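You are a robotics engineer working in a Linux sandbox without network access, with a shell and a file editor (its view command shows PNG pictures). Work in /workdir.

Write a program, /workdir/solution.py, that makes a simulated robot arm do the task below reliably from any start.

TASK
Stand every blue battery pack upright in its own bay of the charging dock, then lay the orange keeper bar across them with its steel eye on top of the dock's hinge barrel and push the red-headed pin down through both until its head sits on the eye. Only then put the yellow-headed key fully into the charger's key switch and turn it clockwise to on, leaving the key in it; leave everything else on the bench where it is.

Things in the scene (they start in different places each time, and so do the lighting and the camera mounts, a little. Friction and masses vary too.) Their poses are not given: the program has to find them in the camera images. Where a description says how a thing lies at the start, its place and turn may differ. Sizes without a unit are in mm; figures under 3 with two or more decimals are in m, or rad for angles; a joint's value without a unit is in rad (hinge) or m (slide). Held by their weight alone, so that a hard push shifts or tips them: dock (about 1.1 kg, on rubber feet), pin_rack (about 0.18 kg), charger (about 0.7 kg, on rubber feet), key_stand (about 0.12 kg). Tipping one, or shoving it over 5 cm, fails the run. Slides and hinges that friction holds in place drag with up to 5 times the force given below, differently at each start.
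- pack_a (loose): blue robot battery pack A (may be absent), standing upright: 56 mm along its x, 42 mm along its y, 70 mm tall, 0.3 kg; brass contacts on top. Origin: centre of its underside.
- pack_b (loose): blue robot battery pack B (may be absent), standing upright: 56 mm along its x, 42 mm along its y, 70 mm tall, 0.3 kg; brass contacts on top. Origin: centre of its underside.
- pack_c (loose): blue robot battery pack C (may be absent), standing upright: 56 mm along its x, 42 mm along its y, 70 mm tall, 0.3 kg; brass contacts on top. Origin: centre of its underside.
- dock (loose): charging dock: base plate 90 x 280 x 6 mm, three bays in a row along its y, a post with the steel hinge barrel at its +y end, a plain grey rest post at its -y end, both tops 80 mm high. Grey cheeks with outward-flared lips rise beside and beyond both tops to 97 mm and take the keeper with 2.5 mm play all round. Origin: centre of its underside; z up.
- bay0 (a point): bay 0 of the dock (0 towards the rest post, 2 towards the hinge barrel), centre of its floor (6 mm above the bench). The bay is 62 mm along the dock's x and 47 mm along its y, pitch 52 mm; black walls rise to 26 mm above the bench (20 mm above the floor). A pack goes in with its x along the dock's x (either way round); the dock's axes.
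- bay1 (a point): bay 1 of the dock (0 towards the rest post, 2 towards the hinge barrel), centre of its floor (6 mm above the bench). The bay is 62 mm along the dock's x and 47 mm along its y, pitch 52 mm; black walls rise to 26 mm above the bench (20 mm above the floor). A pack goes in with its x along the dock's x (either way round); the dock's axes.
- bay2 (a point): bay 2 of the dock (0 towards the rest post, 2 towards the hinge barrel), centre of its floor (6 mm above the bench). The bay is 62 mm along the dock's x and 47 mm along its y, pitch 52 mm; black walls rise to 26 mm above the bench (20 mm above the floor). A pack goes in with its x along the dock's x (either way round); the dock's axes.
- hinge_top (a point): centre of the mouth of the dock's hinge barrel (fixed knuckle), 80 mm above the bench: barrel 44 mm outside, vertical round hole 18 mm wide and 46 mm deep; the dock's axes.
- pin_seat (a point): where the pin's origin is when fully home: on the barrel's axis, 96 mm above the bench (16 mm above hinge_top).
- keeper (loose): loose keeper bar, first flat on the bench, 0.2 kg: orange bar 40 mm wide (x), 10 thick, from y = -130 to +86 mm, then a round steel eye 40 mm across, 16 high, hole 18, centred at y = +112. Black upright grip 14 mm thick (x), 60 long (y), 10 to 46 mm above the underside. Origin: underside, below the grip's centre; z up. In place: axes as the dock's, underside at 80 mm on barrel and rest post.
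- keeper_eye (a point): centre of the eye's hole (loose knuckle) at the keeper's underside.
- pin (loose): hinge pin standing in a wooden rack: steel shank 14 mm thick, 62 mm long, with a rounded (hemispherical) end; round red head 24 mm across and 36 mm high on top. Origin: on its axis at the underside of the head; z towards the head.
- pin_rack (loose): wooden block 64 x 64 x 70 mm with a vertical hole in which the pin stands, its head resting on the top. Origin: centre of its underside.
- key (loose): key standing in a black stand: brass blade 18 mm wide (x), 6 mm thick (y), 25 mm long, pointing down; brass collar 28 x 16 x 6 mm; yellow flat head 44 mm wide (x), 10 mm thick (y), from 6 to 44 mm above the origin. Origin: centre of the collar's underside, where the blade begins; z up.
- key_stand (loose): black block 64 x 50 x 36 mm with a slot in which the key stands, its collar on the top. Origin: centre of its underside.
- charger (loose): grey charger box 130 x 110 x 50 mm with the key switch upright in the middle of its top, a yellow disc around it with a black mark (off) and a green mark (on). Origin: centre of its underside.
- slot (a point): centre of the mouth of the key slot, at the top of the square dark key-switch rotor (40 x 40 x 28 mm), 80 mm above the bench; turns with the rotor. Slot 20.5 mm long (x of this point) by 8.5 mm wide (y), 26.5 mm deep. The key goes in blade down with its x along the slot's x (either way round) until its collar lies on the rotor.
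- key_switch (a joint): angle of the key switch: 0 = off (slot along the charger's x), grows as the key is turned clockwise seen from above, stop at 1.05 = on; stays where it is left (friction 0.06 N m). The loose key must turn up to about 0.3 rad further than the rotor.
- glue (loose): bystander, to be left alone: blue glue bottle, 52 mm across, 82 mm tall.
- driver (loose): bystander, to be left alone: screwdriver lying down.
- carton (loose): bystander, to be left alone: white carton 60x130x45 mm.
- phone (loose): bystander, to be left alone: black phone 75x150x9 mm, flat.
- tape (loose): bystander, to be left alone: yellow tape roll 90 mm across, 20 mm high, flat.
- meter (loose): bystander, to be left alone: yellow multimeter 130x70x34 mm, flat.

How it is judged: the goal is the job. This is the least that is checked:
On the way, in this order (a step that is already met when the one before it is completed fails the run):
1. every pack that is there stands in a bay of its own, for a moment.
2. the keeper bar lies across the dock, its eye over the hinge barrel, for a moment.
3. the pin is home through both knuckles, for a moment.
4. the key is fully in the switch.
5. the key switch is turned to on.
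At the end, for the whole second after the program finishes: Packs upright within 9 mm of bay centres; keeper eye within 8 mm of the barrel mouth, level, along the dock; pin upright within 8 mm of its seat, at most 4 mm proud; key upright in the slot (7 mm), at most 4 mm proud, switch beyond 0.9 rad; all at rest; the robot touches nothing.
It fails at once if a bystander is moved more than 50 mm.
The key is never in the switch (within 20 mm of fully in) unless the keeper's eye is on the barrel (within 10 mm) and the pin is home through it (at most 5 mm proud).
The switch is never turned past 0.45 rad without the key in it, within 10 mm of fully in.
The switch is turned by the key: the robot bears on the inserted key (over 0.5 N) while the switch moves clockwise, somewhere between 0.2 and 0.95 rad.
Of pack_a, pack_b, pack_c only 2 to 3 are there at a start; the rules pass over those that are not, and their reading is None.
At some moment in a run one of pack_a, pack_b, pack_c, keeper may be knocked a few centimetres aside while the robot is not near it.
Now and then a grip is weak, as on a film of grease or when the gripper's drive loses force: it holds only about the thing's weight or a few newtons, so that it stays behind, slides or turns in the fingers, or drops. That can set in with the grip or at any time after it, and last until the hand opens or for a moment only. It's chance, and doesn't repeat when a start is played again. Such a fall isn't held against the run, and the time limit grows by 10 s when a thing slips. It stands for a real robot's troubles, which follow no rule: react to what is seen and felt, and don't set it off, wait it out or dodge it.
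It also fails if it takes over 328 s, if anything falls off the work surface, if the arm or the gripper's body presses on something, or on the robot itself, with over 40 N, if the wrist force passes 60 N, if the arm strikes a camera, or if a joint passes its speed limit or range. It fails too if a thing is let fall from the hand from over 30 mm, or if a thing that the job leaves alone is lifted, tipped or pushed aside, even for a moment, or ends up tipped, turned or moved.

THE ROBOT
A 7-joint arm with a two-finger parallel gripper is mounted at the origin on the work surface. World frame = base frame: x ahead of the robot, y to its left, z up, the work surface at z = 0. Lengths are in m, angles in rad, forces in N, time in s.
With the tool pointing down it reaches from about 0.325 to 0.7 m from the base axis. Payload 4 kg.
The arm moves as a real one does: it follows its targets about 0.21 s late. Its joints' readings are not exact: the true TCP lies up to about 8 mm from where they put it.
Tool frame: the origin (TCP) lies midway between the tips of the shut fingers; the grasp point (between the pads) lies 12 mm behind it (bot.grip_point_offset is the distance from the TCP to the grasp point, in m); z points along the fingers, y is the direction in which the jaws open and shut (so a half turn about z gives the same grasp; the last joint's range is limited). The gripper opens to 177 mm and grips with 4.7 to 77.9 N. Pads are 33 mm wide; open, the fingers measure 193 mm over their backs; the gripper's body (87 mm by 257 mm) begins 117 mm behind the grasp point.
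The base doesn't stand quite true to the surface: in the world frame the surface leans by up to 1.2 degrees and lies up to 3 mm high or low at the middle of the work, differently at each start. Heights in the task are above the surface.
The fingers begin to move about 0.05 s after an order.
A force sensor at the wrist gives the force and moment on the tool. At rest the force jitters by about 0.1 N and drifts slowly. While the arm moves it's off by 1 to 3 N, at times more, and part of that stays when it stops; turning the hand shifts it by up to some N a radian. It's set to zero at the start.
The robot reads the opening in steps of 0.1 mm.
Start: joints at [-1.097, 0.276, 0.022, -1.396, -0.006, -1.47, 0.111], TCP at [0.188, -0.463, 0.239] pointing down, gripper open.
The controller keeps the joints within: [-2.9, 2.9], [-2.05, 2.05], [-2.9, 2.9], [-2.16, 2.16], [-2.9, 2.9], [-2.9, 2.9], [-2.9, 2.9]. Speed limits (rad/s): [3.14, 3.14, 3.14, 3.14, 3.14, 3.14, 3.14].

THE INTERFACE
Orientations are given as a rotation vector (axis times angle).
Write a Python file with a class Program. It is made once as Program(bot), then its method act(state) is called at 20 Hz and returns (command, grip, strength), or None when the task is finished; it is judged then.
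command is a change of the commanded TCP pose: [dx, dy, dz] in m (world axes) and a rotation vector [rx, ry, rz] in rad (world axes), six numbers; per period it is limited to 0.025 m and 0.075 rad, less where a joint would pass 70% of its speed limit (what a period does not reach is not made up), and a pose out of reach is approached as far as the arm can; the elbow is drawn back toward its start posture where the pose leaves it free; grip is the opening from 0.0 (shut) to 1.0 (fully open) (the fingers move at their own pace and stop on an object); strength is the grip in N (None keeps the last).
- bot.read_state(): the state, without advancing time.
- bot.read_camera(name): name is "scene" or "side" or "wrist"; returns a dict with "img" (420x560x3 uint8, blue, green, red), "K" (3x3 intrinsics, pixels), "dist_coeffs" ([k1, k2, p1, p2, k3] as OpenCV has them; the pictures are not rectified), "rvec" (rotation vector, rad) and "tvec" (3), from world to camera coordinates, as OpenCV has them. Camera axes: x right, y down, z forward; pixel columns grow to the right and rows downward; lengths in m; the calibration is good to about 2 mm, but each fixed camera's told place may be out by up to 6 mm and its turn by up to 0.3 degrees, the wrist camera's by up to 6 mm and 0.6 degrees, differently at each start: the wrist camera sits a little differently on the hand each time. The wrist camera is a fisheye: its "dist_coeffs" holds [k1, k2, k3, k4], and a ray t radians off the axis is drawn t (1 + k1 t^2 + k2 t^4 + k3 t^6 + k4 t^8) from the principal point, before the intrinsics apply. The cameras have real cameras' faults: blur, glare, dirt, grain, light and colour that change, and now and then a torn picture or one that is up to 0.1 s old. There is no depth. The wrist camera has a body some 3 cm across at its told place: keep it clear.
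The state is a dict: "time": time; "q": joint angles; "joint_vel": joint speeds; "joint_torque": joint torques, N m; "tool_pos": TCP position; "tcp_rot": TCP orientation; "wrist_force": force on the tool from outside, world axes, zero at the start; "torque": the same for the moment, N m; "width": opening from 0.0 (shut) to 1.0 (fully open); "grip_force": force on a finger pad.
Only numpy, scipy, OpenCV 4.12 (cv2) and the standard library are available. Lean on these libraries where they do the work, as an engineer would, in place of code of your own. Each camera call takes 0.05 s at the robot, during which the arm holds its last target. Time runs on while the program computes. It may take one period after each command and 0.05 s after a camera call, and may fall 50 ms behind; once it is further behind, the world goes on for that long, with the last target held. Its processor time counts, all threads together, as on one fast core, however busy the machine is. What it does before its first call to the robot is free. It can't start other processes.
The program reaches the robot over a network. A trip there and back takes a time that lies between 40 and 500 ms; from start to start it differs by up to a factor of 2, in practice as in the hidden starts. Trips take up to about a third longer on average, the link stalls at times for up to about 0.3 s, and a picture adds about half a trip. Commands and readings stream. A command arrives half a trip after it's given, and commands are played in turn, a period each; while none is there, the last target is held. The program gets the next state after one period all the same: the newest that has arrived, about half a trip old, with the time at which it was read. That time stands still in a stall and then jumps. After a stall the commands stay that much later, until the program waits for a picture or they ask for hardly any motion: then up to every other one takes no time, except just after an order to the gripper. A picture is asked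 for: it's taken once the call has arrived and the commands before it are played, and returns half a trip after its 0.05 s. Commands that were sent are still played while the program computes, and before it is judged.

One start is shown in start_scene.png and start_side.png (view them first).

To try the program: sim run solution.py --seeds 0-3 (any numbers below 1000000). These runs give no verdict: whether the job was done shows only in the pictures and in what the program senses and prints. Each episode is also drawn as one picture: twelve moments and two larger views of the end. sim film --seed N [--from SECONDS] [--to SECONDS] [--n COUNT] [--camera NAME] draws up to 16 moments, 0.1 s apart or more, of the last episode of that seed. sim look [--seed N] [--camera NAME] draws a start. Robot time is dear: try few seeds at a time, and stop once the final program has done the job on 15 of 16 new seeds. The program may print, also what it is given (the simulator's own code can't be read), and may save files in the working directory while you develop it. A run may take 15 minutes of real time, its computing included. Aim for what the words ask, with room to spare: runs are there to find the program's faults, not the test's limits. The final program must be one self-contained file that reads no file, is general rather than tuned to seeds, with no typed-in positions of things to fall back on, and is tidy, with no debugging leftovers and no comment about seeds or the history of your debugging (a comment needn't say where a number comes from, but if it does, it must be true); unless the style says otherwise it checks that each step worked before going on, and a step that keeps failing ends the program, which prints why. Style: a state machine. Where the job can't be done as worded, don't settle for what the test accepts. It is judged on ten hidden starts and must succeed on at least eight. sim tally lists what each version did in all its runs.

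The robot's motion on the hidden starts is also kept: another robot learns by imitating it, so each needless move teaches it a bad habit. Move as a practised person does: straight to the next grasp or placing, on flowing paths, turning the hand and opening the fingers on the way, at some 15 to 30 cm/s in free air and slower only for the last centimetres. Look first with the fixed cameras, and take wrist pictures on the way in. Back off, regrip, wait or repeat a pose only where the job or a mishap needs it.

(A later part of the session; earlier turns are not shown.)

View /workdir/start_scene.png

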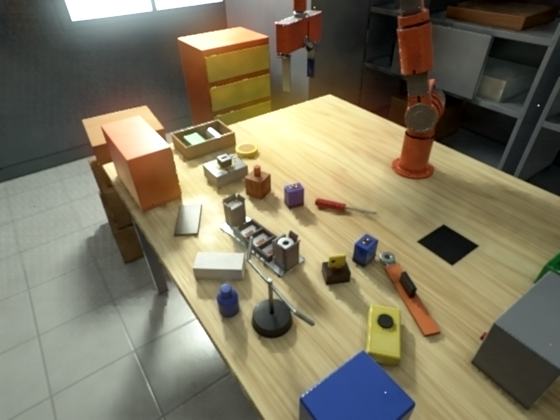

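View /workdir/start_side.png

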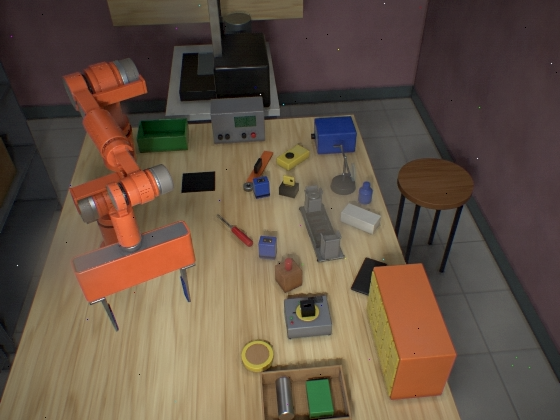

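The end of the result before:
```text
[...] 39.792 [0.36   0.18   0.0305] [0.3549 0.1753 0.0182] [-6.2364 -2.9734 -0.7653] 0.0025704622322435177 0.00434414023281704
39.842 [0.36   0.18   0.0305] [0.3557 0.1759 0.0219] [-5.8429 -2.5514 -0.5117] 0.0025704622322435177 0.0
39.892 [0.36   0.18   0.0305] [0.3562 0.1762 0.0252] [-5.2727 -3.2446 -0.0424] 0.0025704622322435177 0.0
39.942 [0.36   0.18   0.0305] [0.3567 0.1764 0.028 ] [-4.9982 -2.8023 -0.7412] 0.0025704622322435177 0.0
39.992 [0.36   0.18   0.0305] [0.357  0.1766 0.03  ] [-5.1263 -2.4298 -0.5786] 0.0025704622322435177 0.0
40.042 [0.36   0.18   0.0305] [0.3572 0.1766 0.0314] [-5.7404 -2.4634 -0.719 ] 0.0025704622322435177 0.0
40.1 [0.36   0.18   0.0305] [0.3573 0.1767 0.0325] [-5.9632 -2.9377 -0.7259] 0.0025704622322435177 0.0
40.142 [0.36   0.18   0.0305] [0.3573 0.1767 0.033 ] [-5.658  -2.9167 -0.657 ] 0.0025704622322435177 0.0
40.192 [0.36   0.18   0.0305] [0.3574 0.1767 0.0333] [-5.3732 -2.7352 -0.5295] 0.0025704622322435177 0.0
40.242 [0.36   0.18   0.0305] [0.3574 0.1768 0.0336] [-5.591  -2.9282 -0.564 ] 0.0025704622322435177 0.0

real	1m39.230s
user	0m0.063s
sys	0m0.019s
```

```bash
cd /workdir/dev; cat > t.py <<'EOF'
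from lib import *
d=pickle.load(open('data/close0.pkl','rb')); P=d['pics']
ims=[np.mean([P[i+k][1]['img'] for k in range(3)],0).astype(np.uint8)[:300] for i in range(6,42,3)]
cv2.imwrite('v.png',np.vstack([np.hstack(ims[i:i+3]) for i in range(0,12,3)]))
up=lambda im:cv2.resize(im,None,fx=3,fy=3,interpolation=cv2.INTER_CUBIC)
cv2.imwrite('v2.png',np.vstack([np.hstack([up(ims[4][:,130:430]),up(ims[5][:,130:430])]),np.hstack([up(ims[6][:,130:430]),up(ims[3][:,130:430])])]))
EOF
python3 t.py
```

View /workdir/dev/v.png

View /workdir/dev/v2.png

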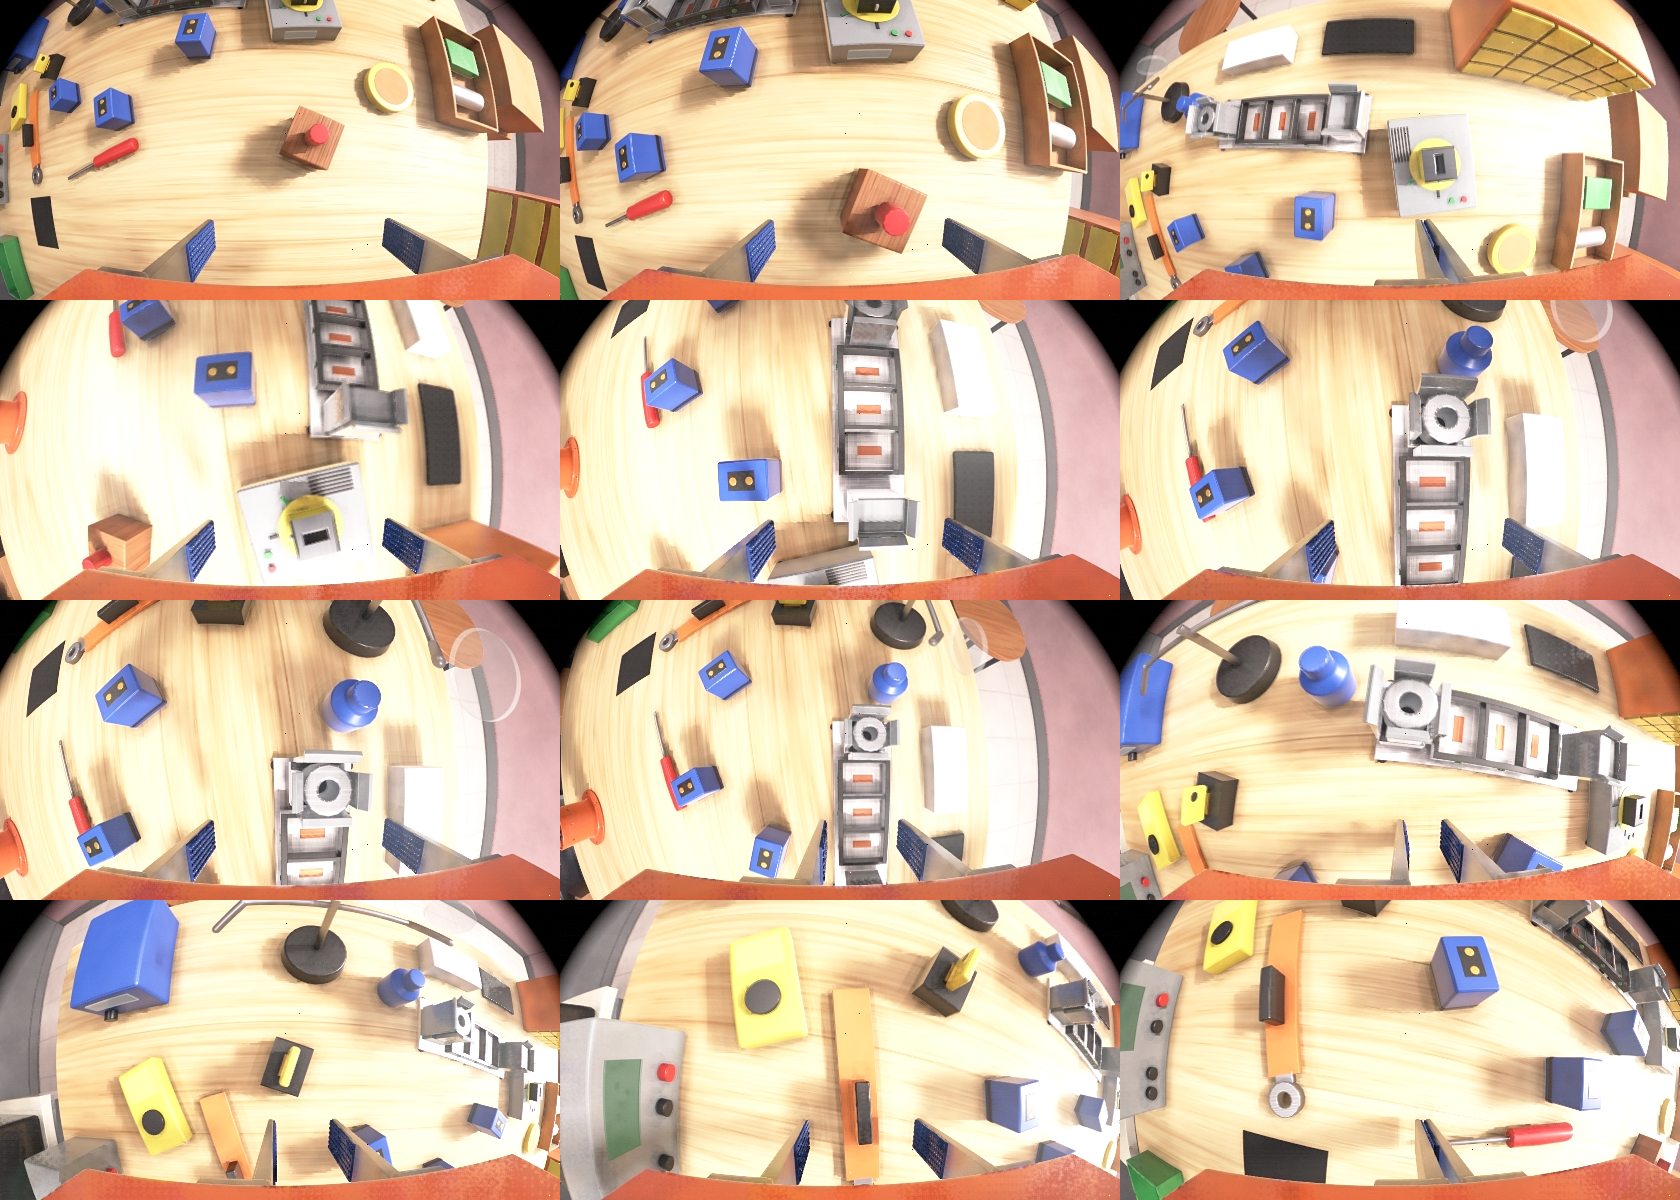

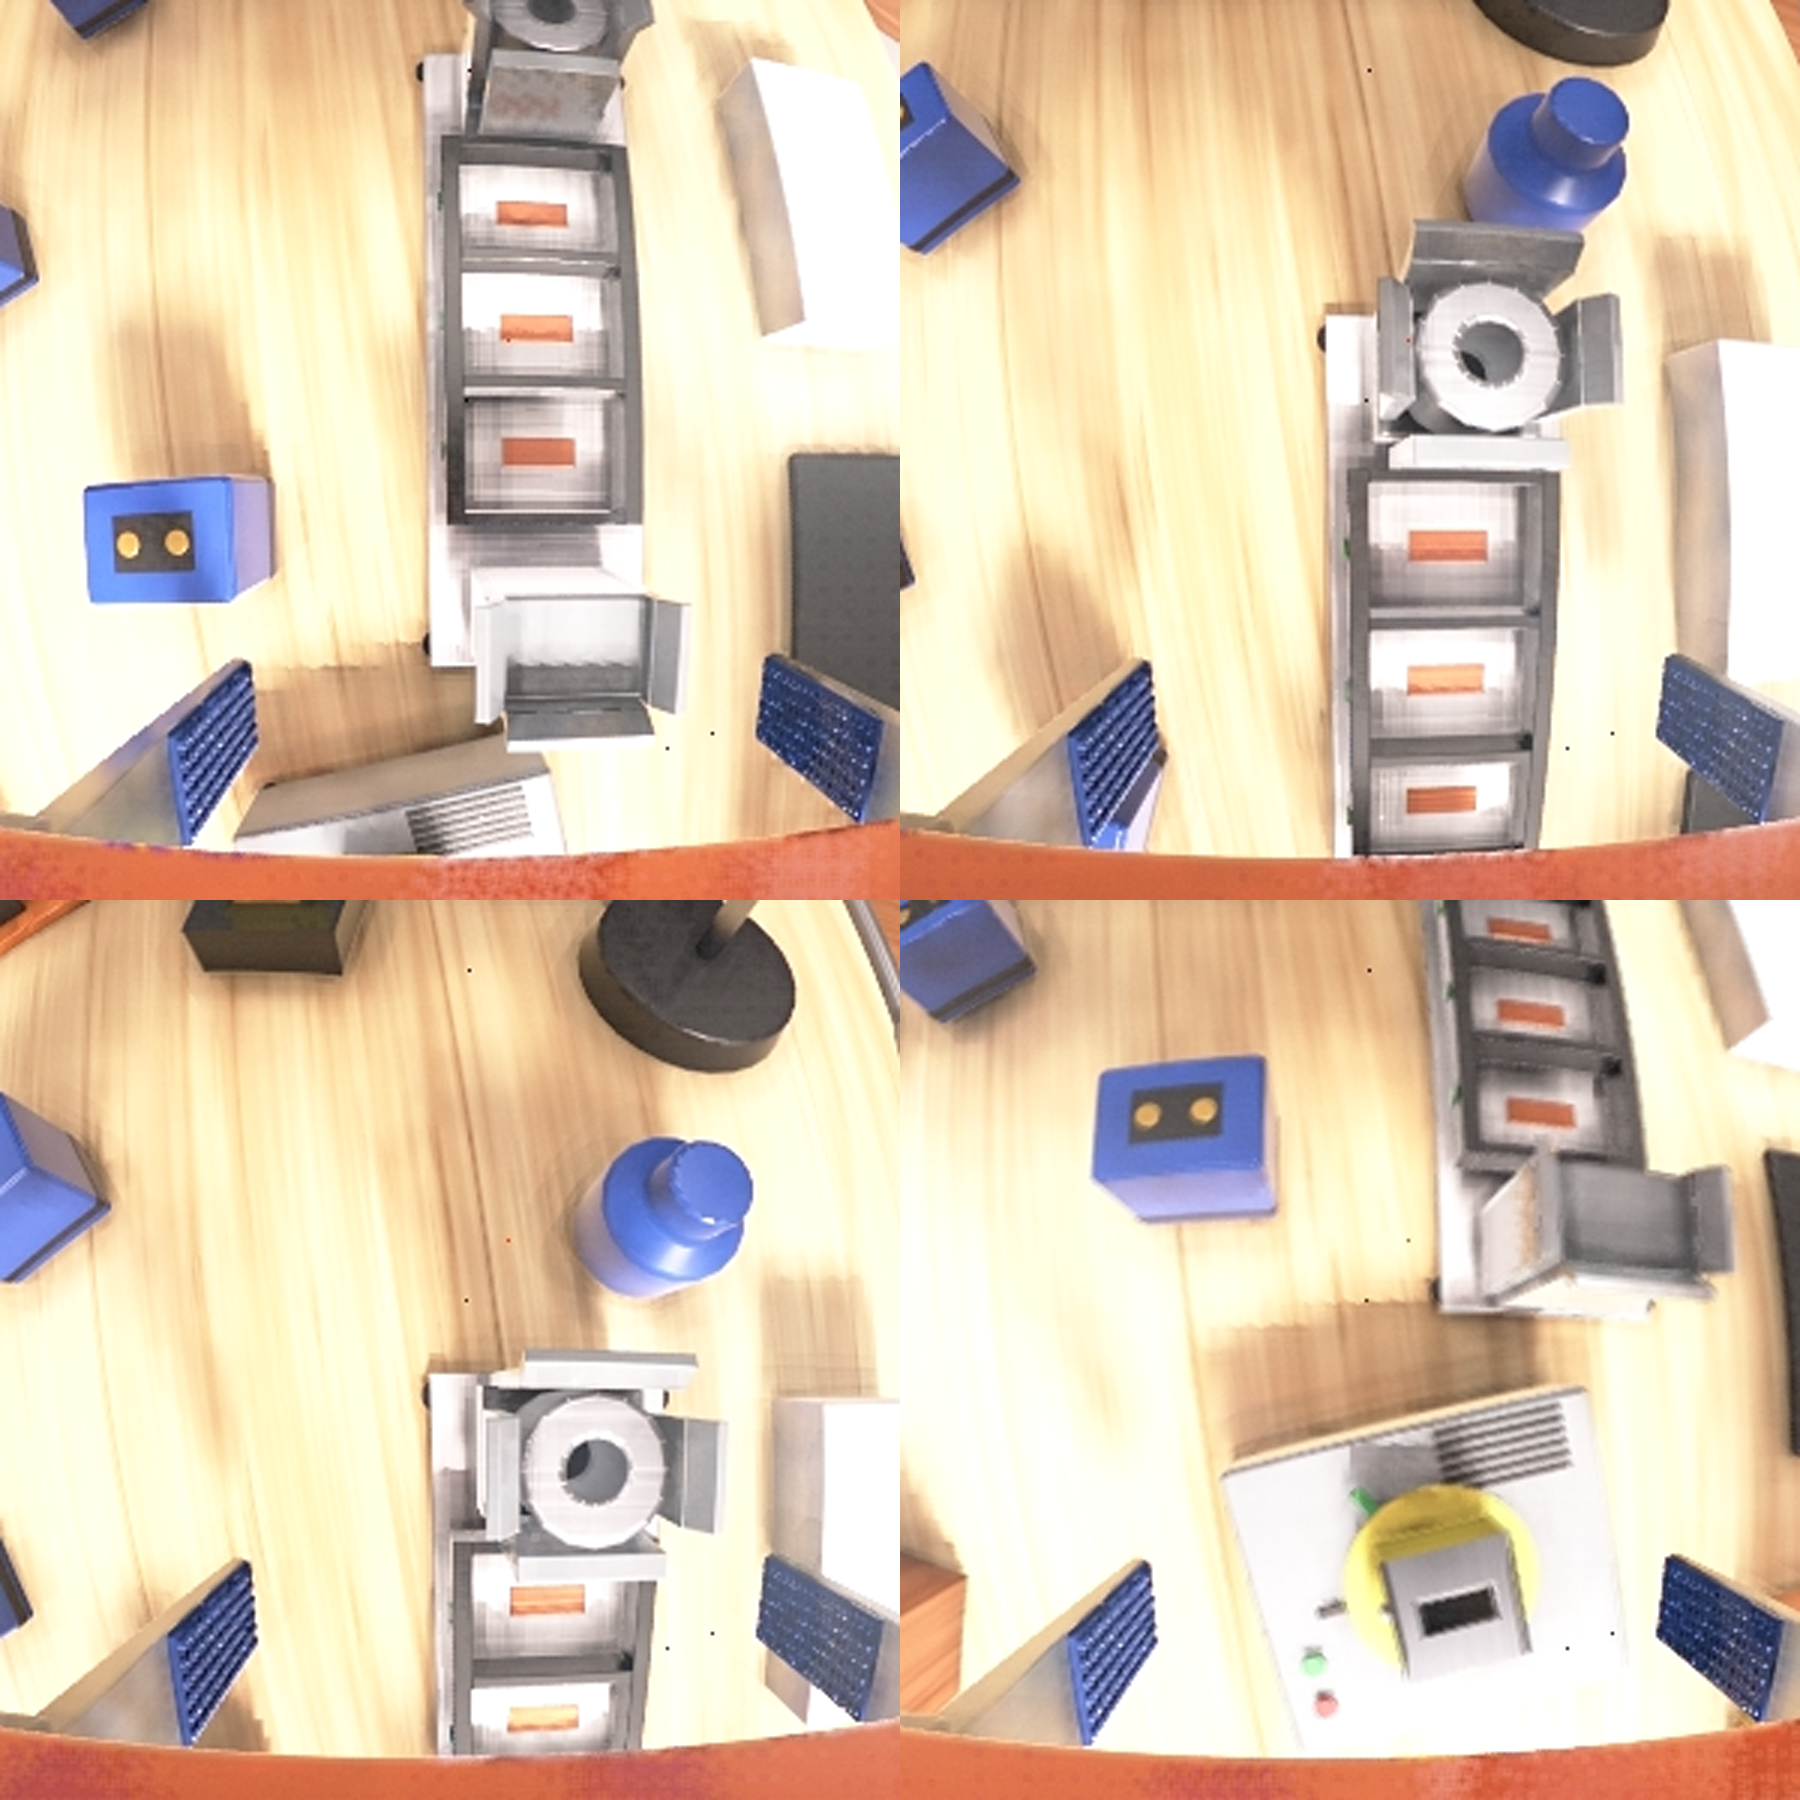

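```bash
cd /workdir; cat > dev/probe3.py <<'EOF'
import numpy as np, pickle, time
class Program:
    def __init__(s, bot): s.bot=bot
    def act(s, st):
        pics=[]
        for n in ['scene','side','wrist']*2:
            c=s.bot.read_camera(n); pics.append((n,c,s.bot.read_state()))
        tag=str(time.time_ns())
        pickle.dump(dict(log=[st],pics=pics),open('/workdir/dev/data/start_%s.pkl'%tag,'wb')); print('TAG',tag,pics[-1][2]['time'],st['tool_pos'])
EOF
time sim run dev/probe3.py --seeds 1-24 > dev/starts.txt; cd dev; python3 - <<'EOF'
import re,os
t=open('starts.txt').read()
for s,g,r in re.findall(r'seed (\d+): ran.*?TAG (\d+) ([^\n]*)',t,re.S):
    os.rename('data/start_%s.pkl'%g,'data/s%03d.pkl'%int(s)); print(s,r)
EOF
cat > t.py <<'EOF'
from lib import *
F=sorted(glob.glob('data/s0*.pkl'))
D=[pickle.load(open(f,'rb'))['pics'] for f in F]
for k,nm in ((0,'v'),(1,'v2')):
    ims=[(p[k][1]['img'][110:390,120:480] if k==0 else p[k][1]['img'][110:390,130:490]) for p in D]
    cv2.imwrite(nm+'.png',np.vstack([np.hstack(ims[i:i+4]) for i in range(0,24,4)]))
for p in D[:8]: print([(-Rot.from_rotvec(c['rvec']).inv().apply(c['tvec'])) for n,c,s in p[:2]],p[2][1]['K'].ravel(),p[2][1]['dist_coeffs'])
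EOF
python3 t.py
```

View /workdir/dev/v.png

View /workdir/dev/v2.png

```text
1 1.925 [ 0.18809541 -0.46120378  0.23680332]
2 2.35 [ 0.19051268 -0.46139913  0.23620757]
3 2.15 [ 0.18988938 -0.46184349  0.23495448]
4 1.9917 [ 0.18853149 -0.46362656  0.23631775]
5 1.525 [ 0.18981127 -0.46176769  0.23632254]
6 1.5833 [ 0.18802896 -0.46083618  0.23680993]
7 2.3833 [ 0.18993807 -0.46043658  0.23487213]
8 2.1417 [ 0.18788966 -0.46215523  0.23496641]
9 1.8333 [ 0.18861355 -0.46219656  0.23488314]
10 1.4333 [ 0.18797779 -0.46070993  0.23488325]
11 1.9917 [ 0.19000961 -0.46162657  0.23680905]
12 1.8 [ 0.18978544 -0.46192435  0.23493612]
13 1.4917 [ 0.18798469 -0.46074314  0.23681608]
14 2.0167 [ 0.19074784 -0.46308472  0.23617106]
15 1.8 [ 0.18985677 -0.4601914   0.23489078]
16 1.3583 [ 0.18811625 -0.46255777  0.23494649]
17 1.4417 [ 0.18907844 -0.46065573  0.23498601]
18 2.2 [ 0.1905983  -0.46322106  0.23833486]
19 2.0583 [ 0.18964061 -0.46155708  0.23495797]
20 1.8917 [ 0.18954243 -0.46200086  0.23693249]
21 1.4917 [ 0.18780857 -0.46254587  0.23488883]
22 1.3583 [ 0.18869737 -0.463964    0.23630753]
23 1.8 [ 0.18989752 -0.46173514  0.234844  ]
24 1.8833 [ 0.18907071 -0.46053421  0.2369372 ]
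[array([1.0751, 0.6523, 0.7111]), array([ 0.4893, -1.3044,  1.3141])] [232.0019   0.     276.4025   0.     232.2906 208.8438   0.       0.       1.    ] [-0.0184 -0.0012 -0.0013  0.    ]
[array([1.0772, 0.6687, 0.7549]), array([ 0.4591, -1.3203,  1.3138])] [232.0019   0.     276.4025   0.     232.2906 208.8438   0.       0.       1.    ] [-0.0184 -0.0012 -0.0013  0.    ]
[array([1.0641, 0.6594, 0.7567]), array([ 0.4219, -1.3038,  1.2847])] [232.0019   0.     276.4025   0.     232.2906 208.8438   0.       0.       1.    ] [-0.0184 -0.0012 -0.0013  0.    ]
[array([1.0853, 0.6914, 0.7397]), array([ 0.4988, -1.3283,  1.3343])] [232.0019   0.     276.4025   0.     232.2906 208.8438   0.       0.       1.    ] [-0.0184 -0.0012 -0.0013  0.    ]
[array([1.0671, 0.6479, 0.7547]), array([ 0.451 , -1.3316,  1.2932])] [232.0019   0.     276.4025   0.     232.2906 208.8438   0.       0.       1.    ] [-0.0184 -0.0012 -0.0013  0.    ]
[array([1.0729, 0.6646, 0.7488]), array([ 0.4868, -1.3242,  1.3093])] [232.0019   0.     276.4025   0.     232.2906 208.8438   0.       0.       1.    ] [-0.0184 -0.0012 -0.0013  0.    ]
[array([1.0479, 0.644 , 0.7359]), array([ 0.4373, -1.3457,  1.2958])] [232.0019   0.     276.4025   0.     232.2906 208.8438   0.       0.       1.    ] [-0.0184 -0.0012 -0.0013  0.    ]
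[array([1.0988, 0.6734, 0.7141]), array([ 0.4919, -1.3163,  1.3379])] [232.0019   0.     276.4025   0.     232.2906 208.8438   0.       0.       1.    ] [-0.0184 -0.0012 -0.0013  0.    ]

real	1m11.222s
user	0m0.034s
sys	0m0.019s
```

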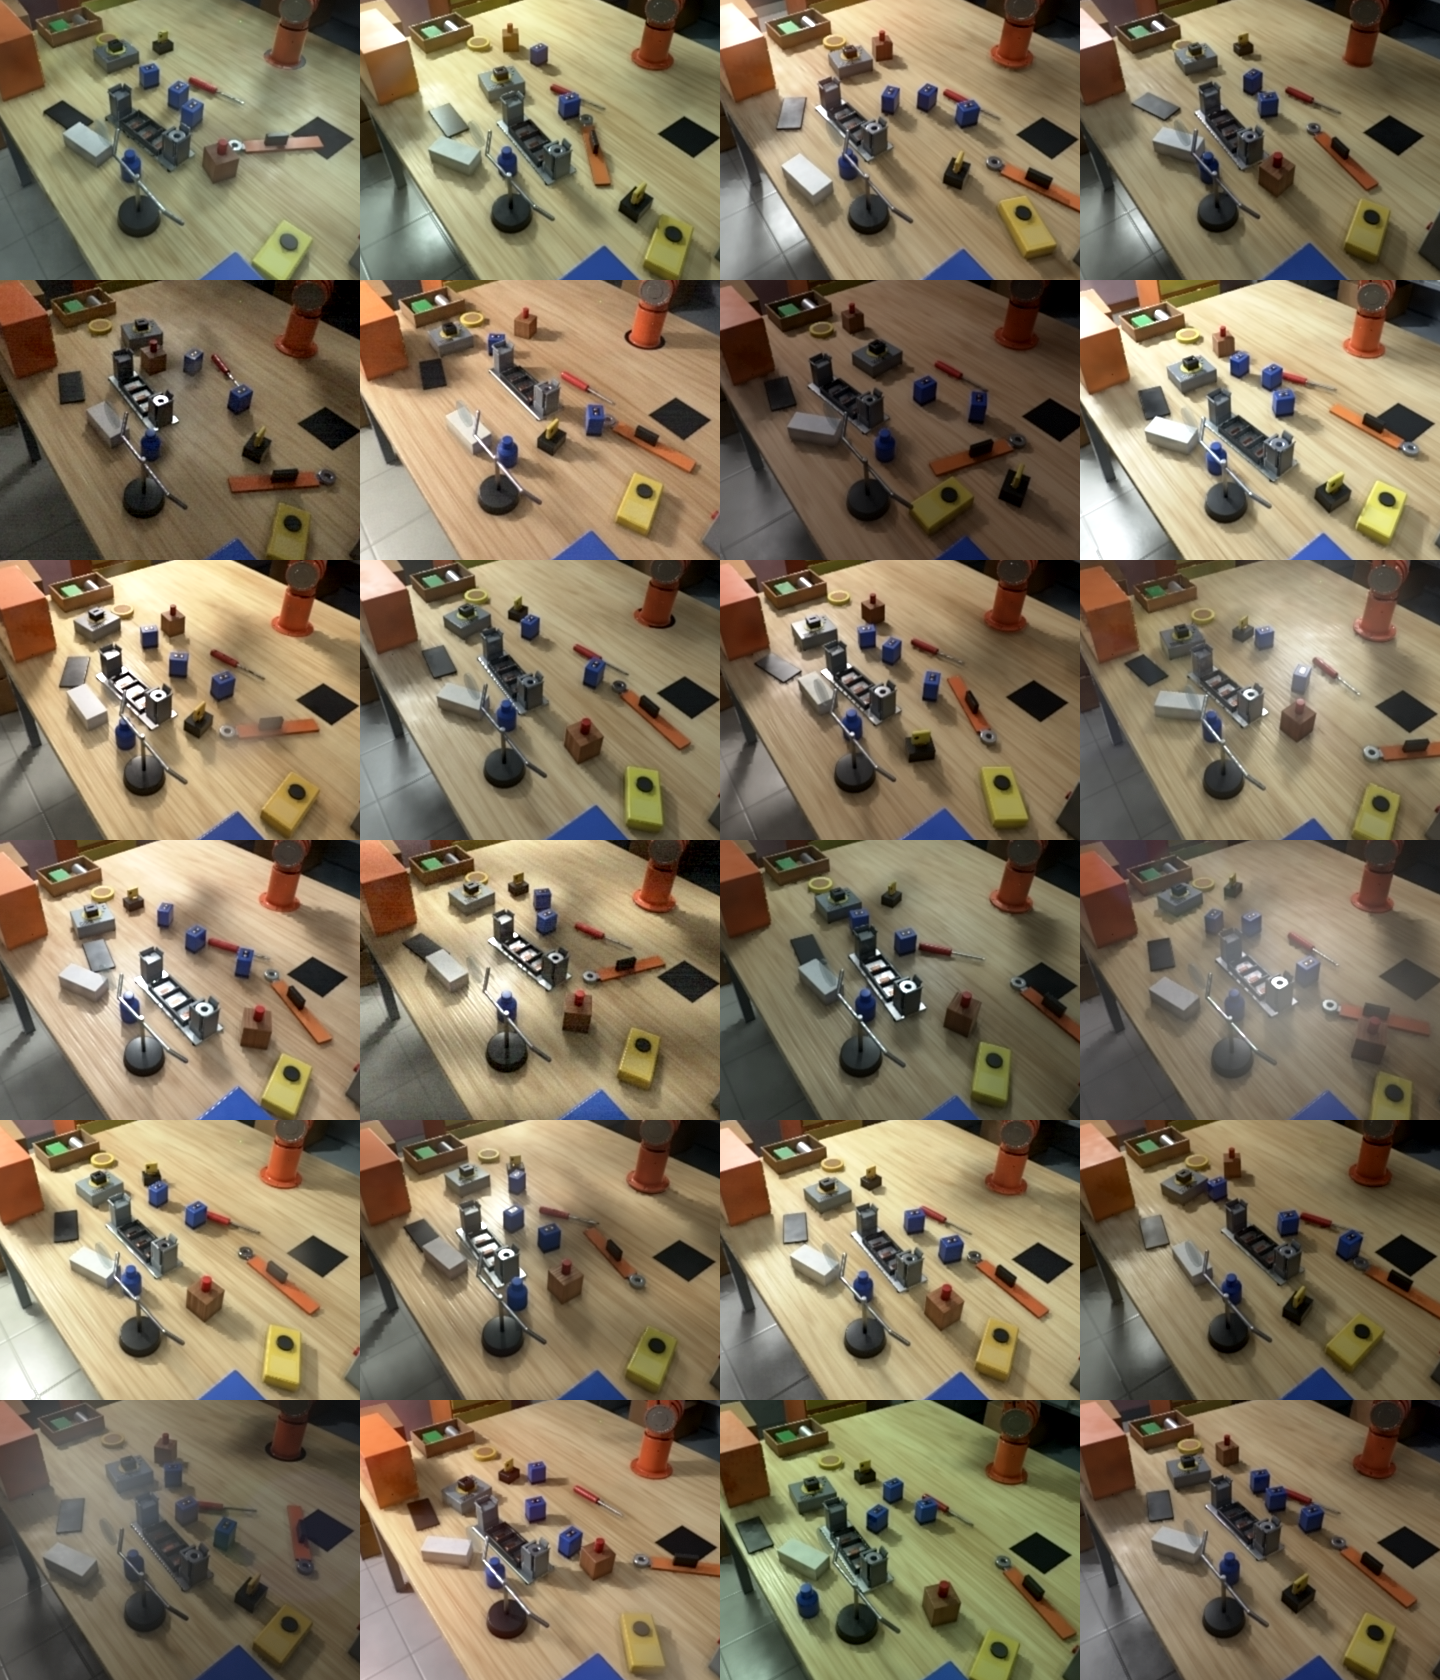

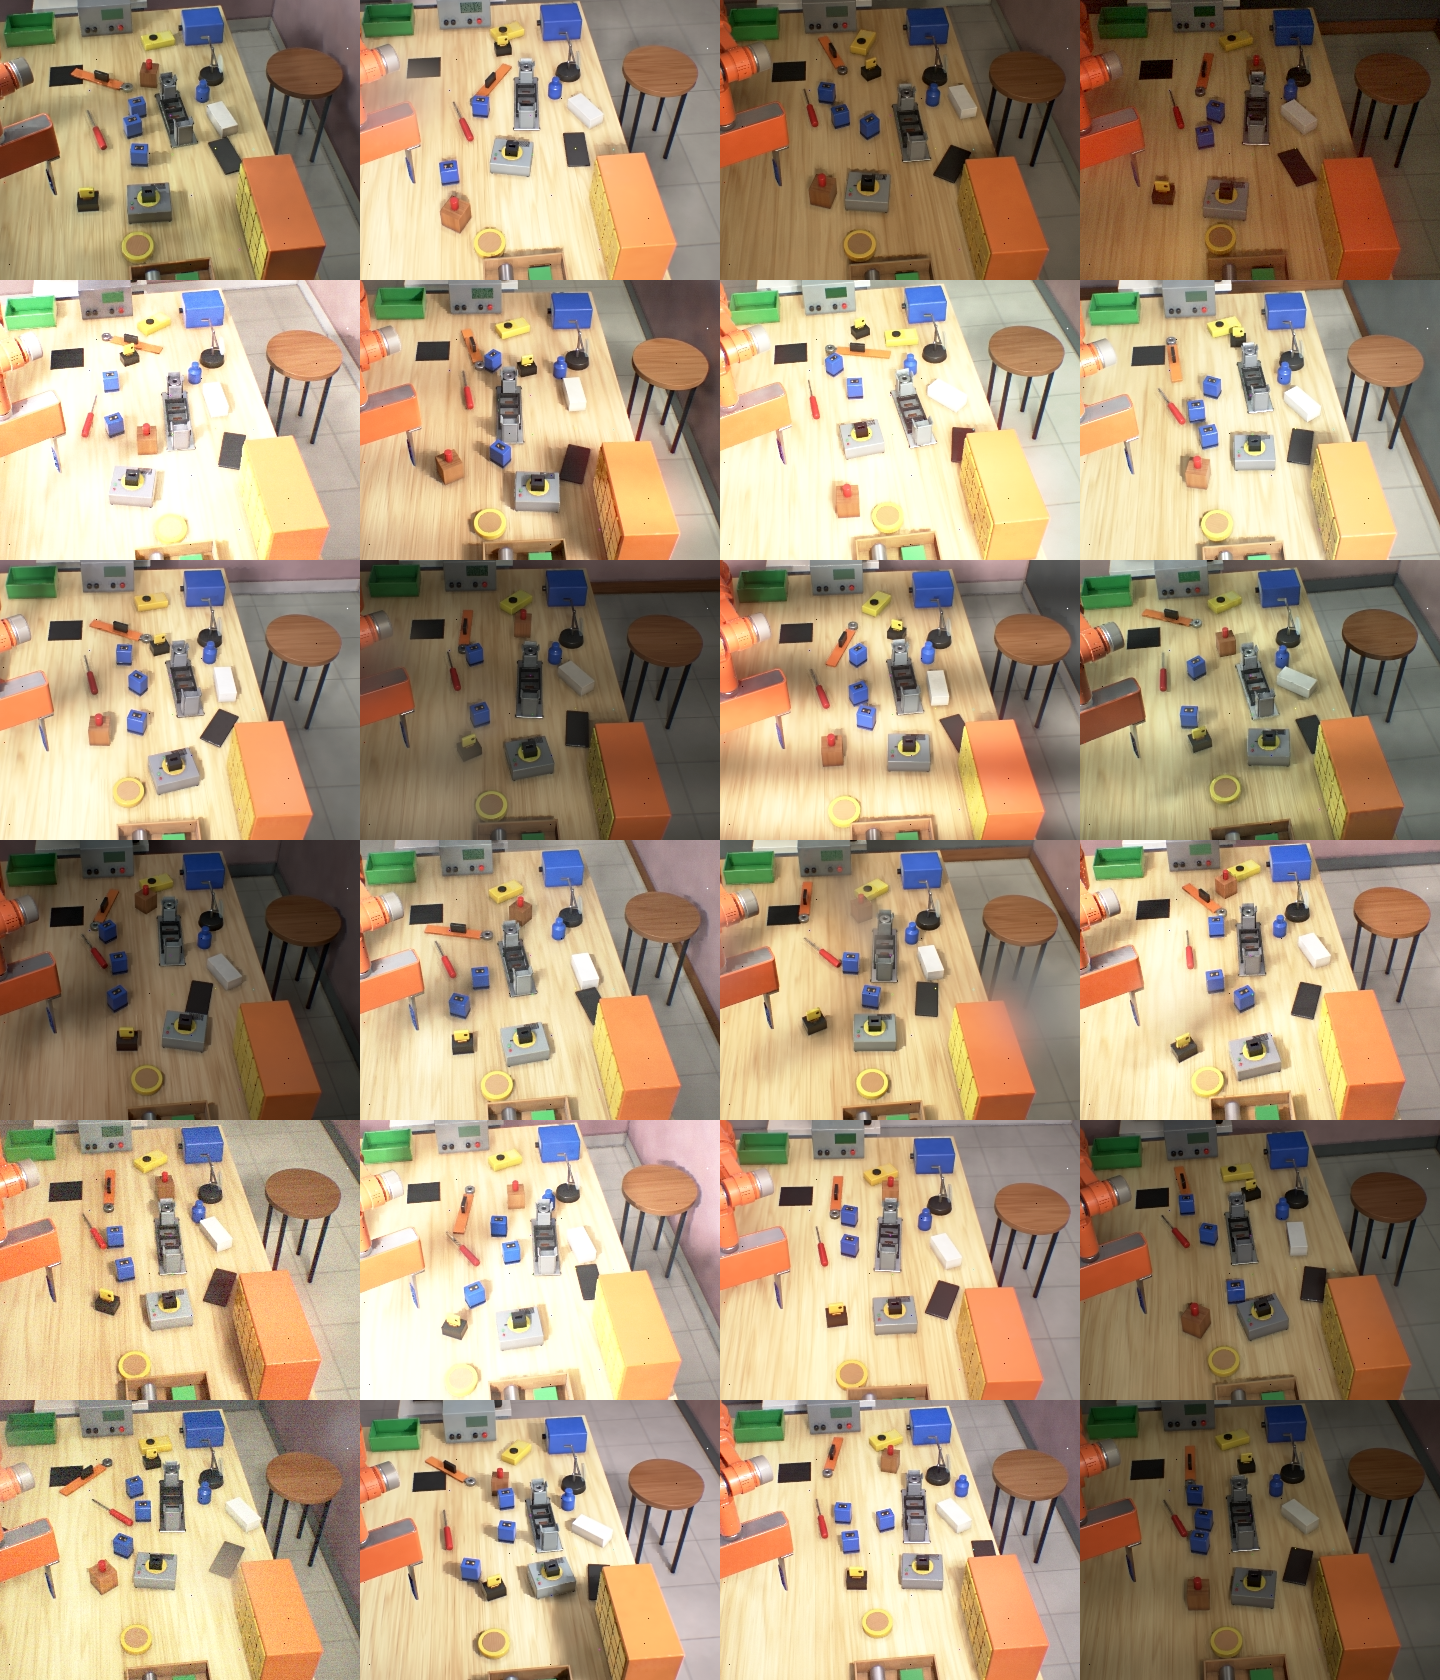

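```bash
cd /workdir/dev; cat > t.py <<'EOF'
from lib import *
d=pickle.load(open('data/close0.pkl','rb')); P=d['pics']
ims=[np.mean([P[i+k][1]['img'] for k in range(3)],0).astype(np.uint8)[:300] for i in range(6,42,3)]
def up(im,x,y,s=90): return cv2.resize(im[y:y+s,x:x+s],(450,450),interpolation=cv2.INTER_CUBIC)
T=[up(ims[0],145,205),up(ims[0],370,205),up(ims[7],225,205),up(ims[7],325,205),
up(ims[1],280,165),up(ims[11],290,25),up(ims[9],240,125),up(ims[10],345,35),
up(ims[11],120,135),up(ims[11],110,50),up(ims[10],260,170),up(ims[2],265,115,100)]
cv2.imwrite('v.png',np.vstack([np.hstack(T[i:i+4]) for i in range(0,12,4)]))
D=[pickle.load(open(f,'rb'))['pics'] for f in sorted(glob.glob('data/s0*.pkl'))]
cv2.imwrite('v2.png',np.vstack([np.hstack([cv2.resize(p[2][1]['img'][190:300,150:460],None,fx=1.4,fy=1.4) for p in D[i:i+4]]) for i in range(0,24,4)]))
for p in D[:8]:
  for k in (2,5):
    n,c,st=p[k]; R=Rot.from_rotvec(c['rvec']).as_matrix(); C=-R.T@c['tvec'];Rt=Rot.from_rotvec(st['tcp_rot']).as_matrix()
    print(Rt.T@(C-st['tool_pos'])*1000,Rot.from_matrix(Rt.T@R.T).as_rotvec(),st['width'])
EOF
python3 t.py
```

View /workdir/dev/v.png

View /workdir/dev/v2.png

```text
[  66.9288  -24.9341 -224.0663] [-0.1579 -0.1568  1.5668] 0.9999098083427284
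[  66.928   -24.9264 -224.0673] [-0.1579 -0.1568  1.5668] 0.9999098083427284
[  66.9283  -24.9244 -224.0828] [-0.1579 -0.1567  1.5668] 0.9999098083427284
[  66.9256  -24.9141 -224.0823] [-0.1579 -0.1567  1.5668] 0.9999098083427284
[  66.921   -24.9353 -224.0811] [-0.1579 -0.1567  1.5668] 0.9999098083427284
[  66.926   -24.9389 -224.0652] [-0.1579 -0.1568  1.5667] 0.9999098083427284
[  66.9295  -24.9378 -224.0743] [-0.1579 -0.1567  1.5668] 0.9999098083427284
[  66.929   -24.9323 -224.0743] [-0.1579 -0.1568  1.5668] 0.9999098083427284
[  66.9246  -24.9392 -224.0738] [-0.1579 -0.1568  1.5667] 0.9999098083427284
[  66.922   -24.9284 -224.0745] [-0.1579 -0.1568  1.5668] 0.9999098083427284
[  66.9242  -24.9165 -224.0766] [-0.1579 -0.1567  1.5668] 0.9999098083427284
[  66.9264  -24.9349 -224.0795] [-0.1579 -0.1567  1.5668] 0.9999098083427284
[  66.9291  -24.929  -224.0794] [-0.1579 -0.1567  1.5668] 0.9999098083427284
[  66.922   -24.9309 -224.0719] [-0.1579 -0.1568  1.5668] 0.9999098083427284
[  66.9211  -24.9325 -224.0978] [-0.1579 -0.1567  1.5668] 0.9999098083427284
[  66.9226  -24.9345 -224.0817] [-0.1579 -0.1567  1.5668] 0.9999098083427284
```

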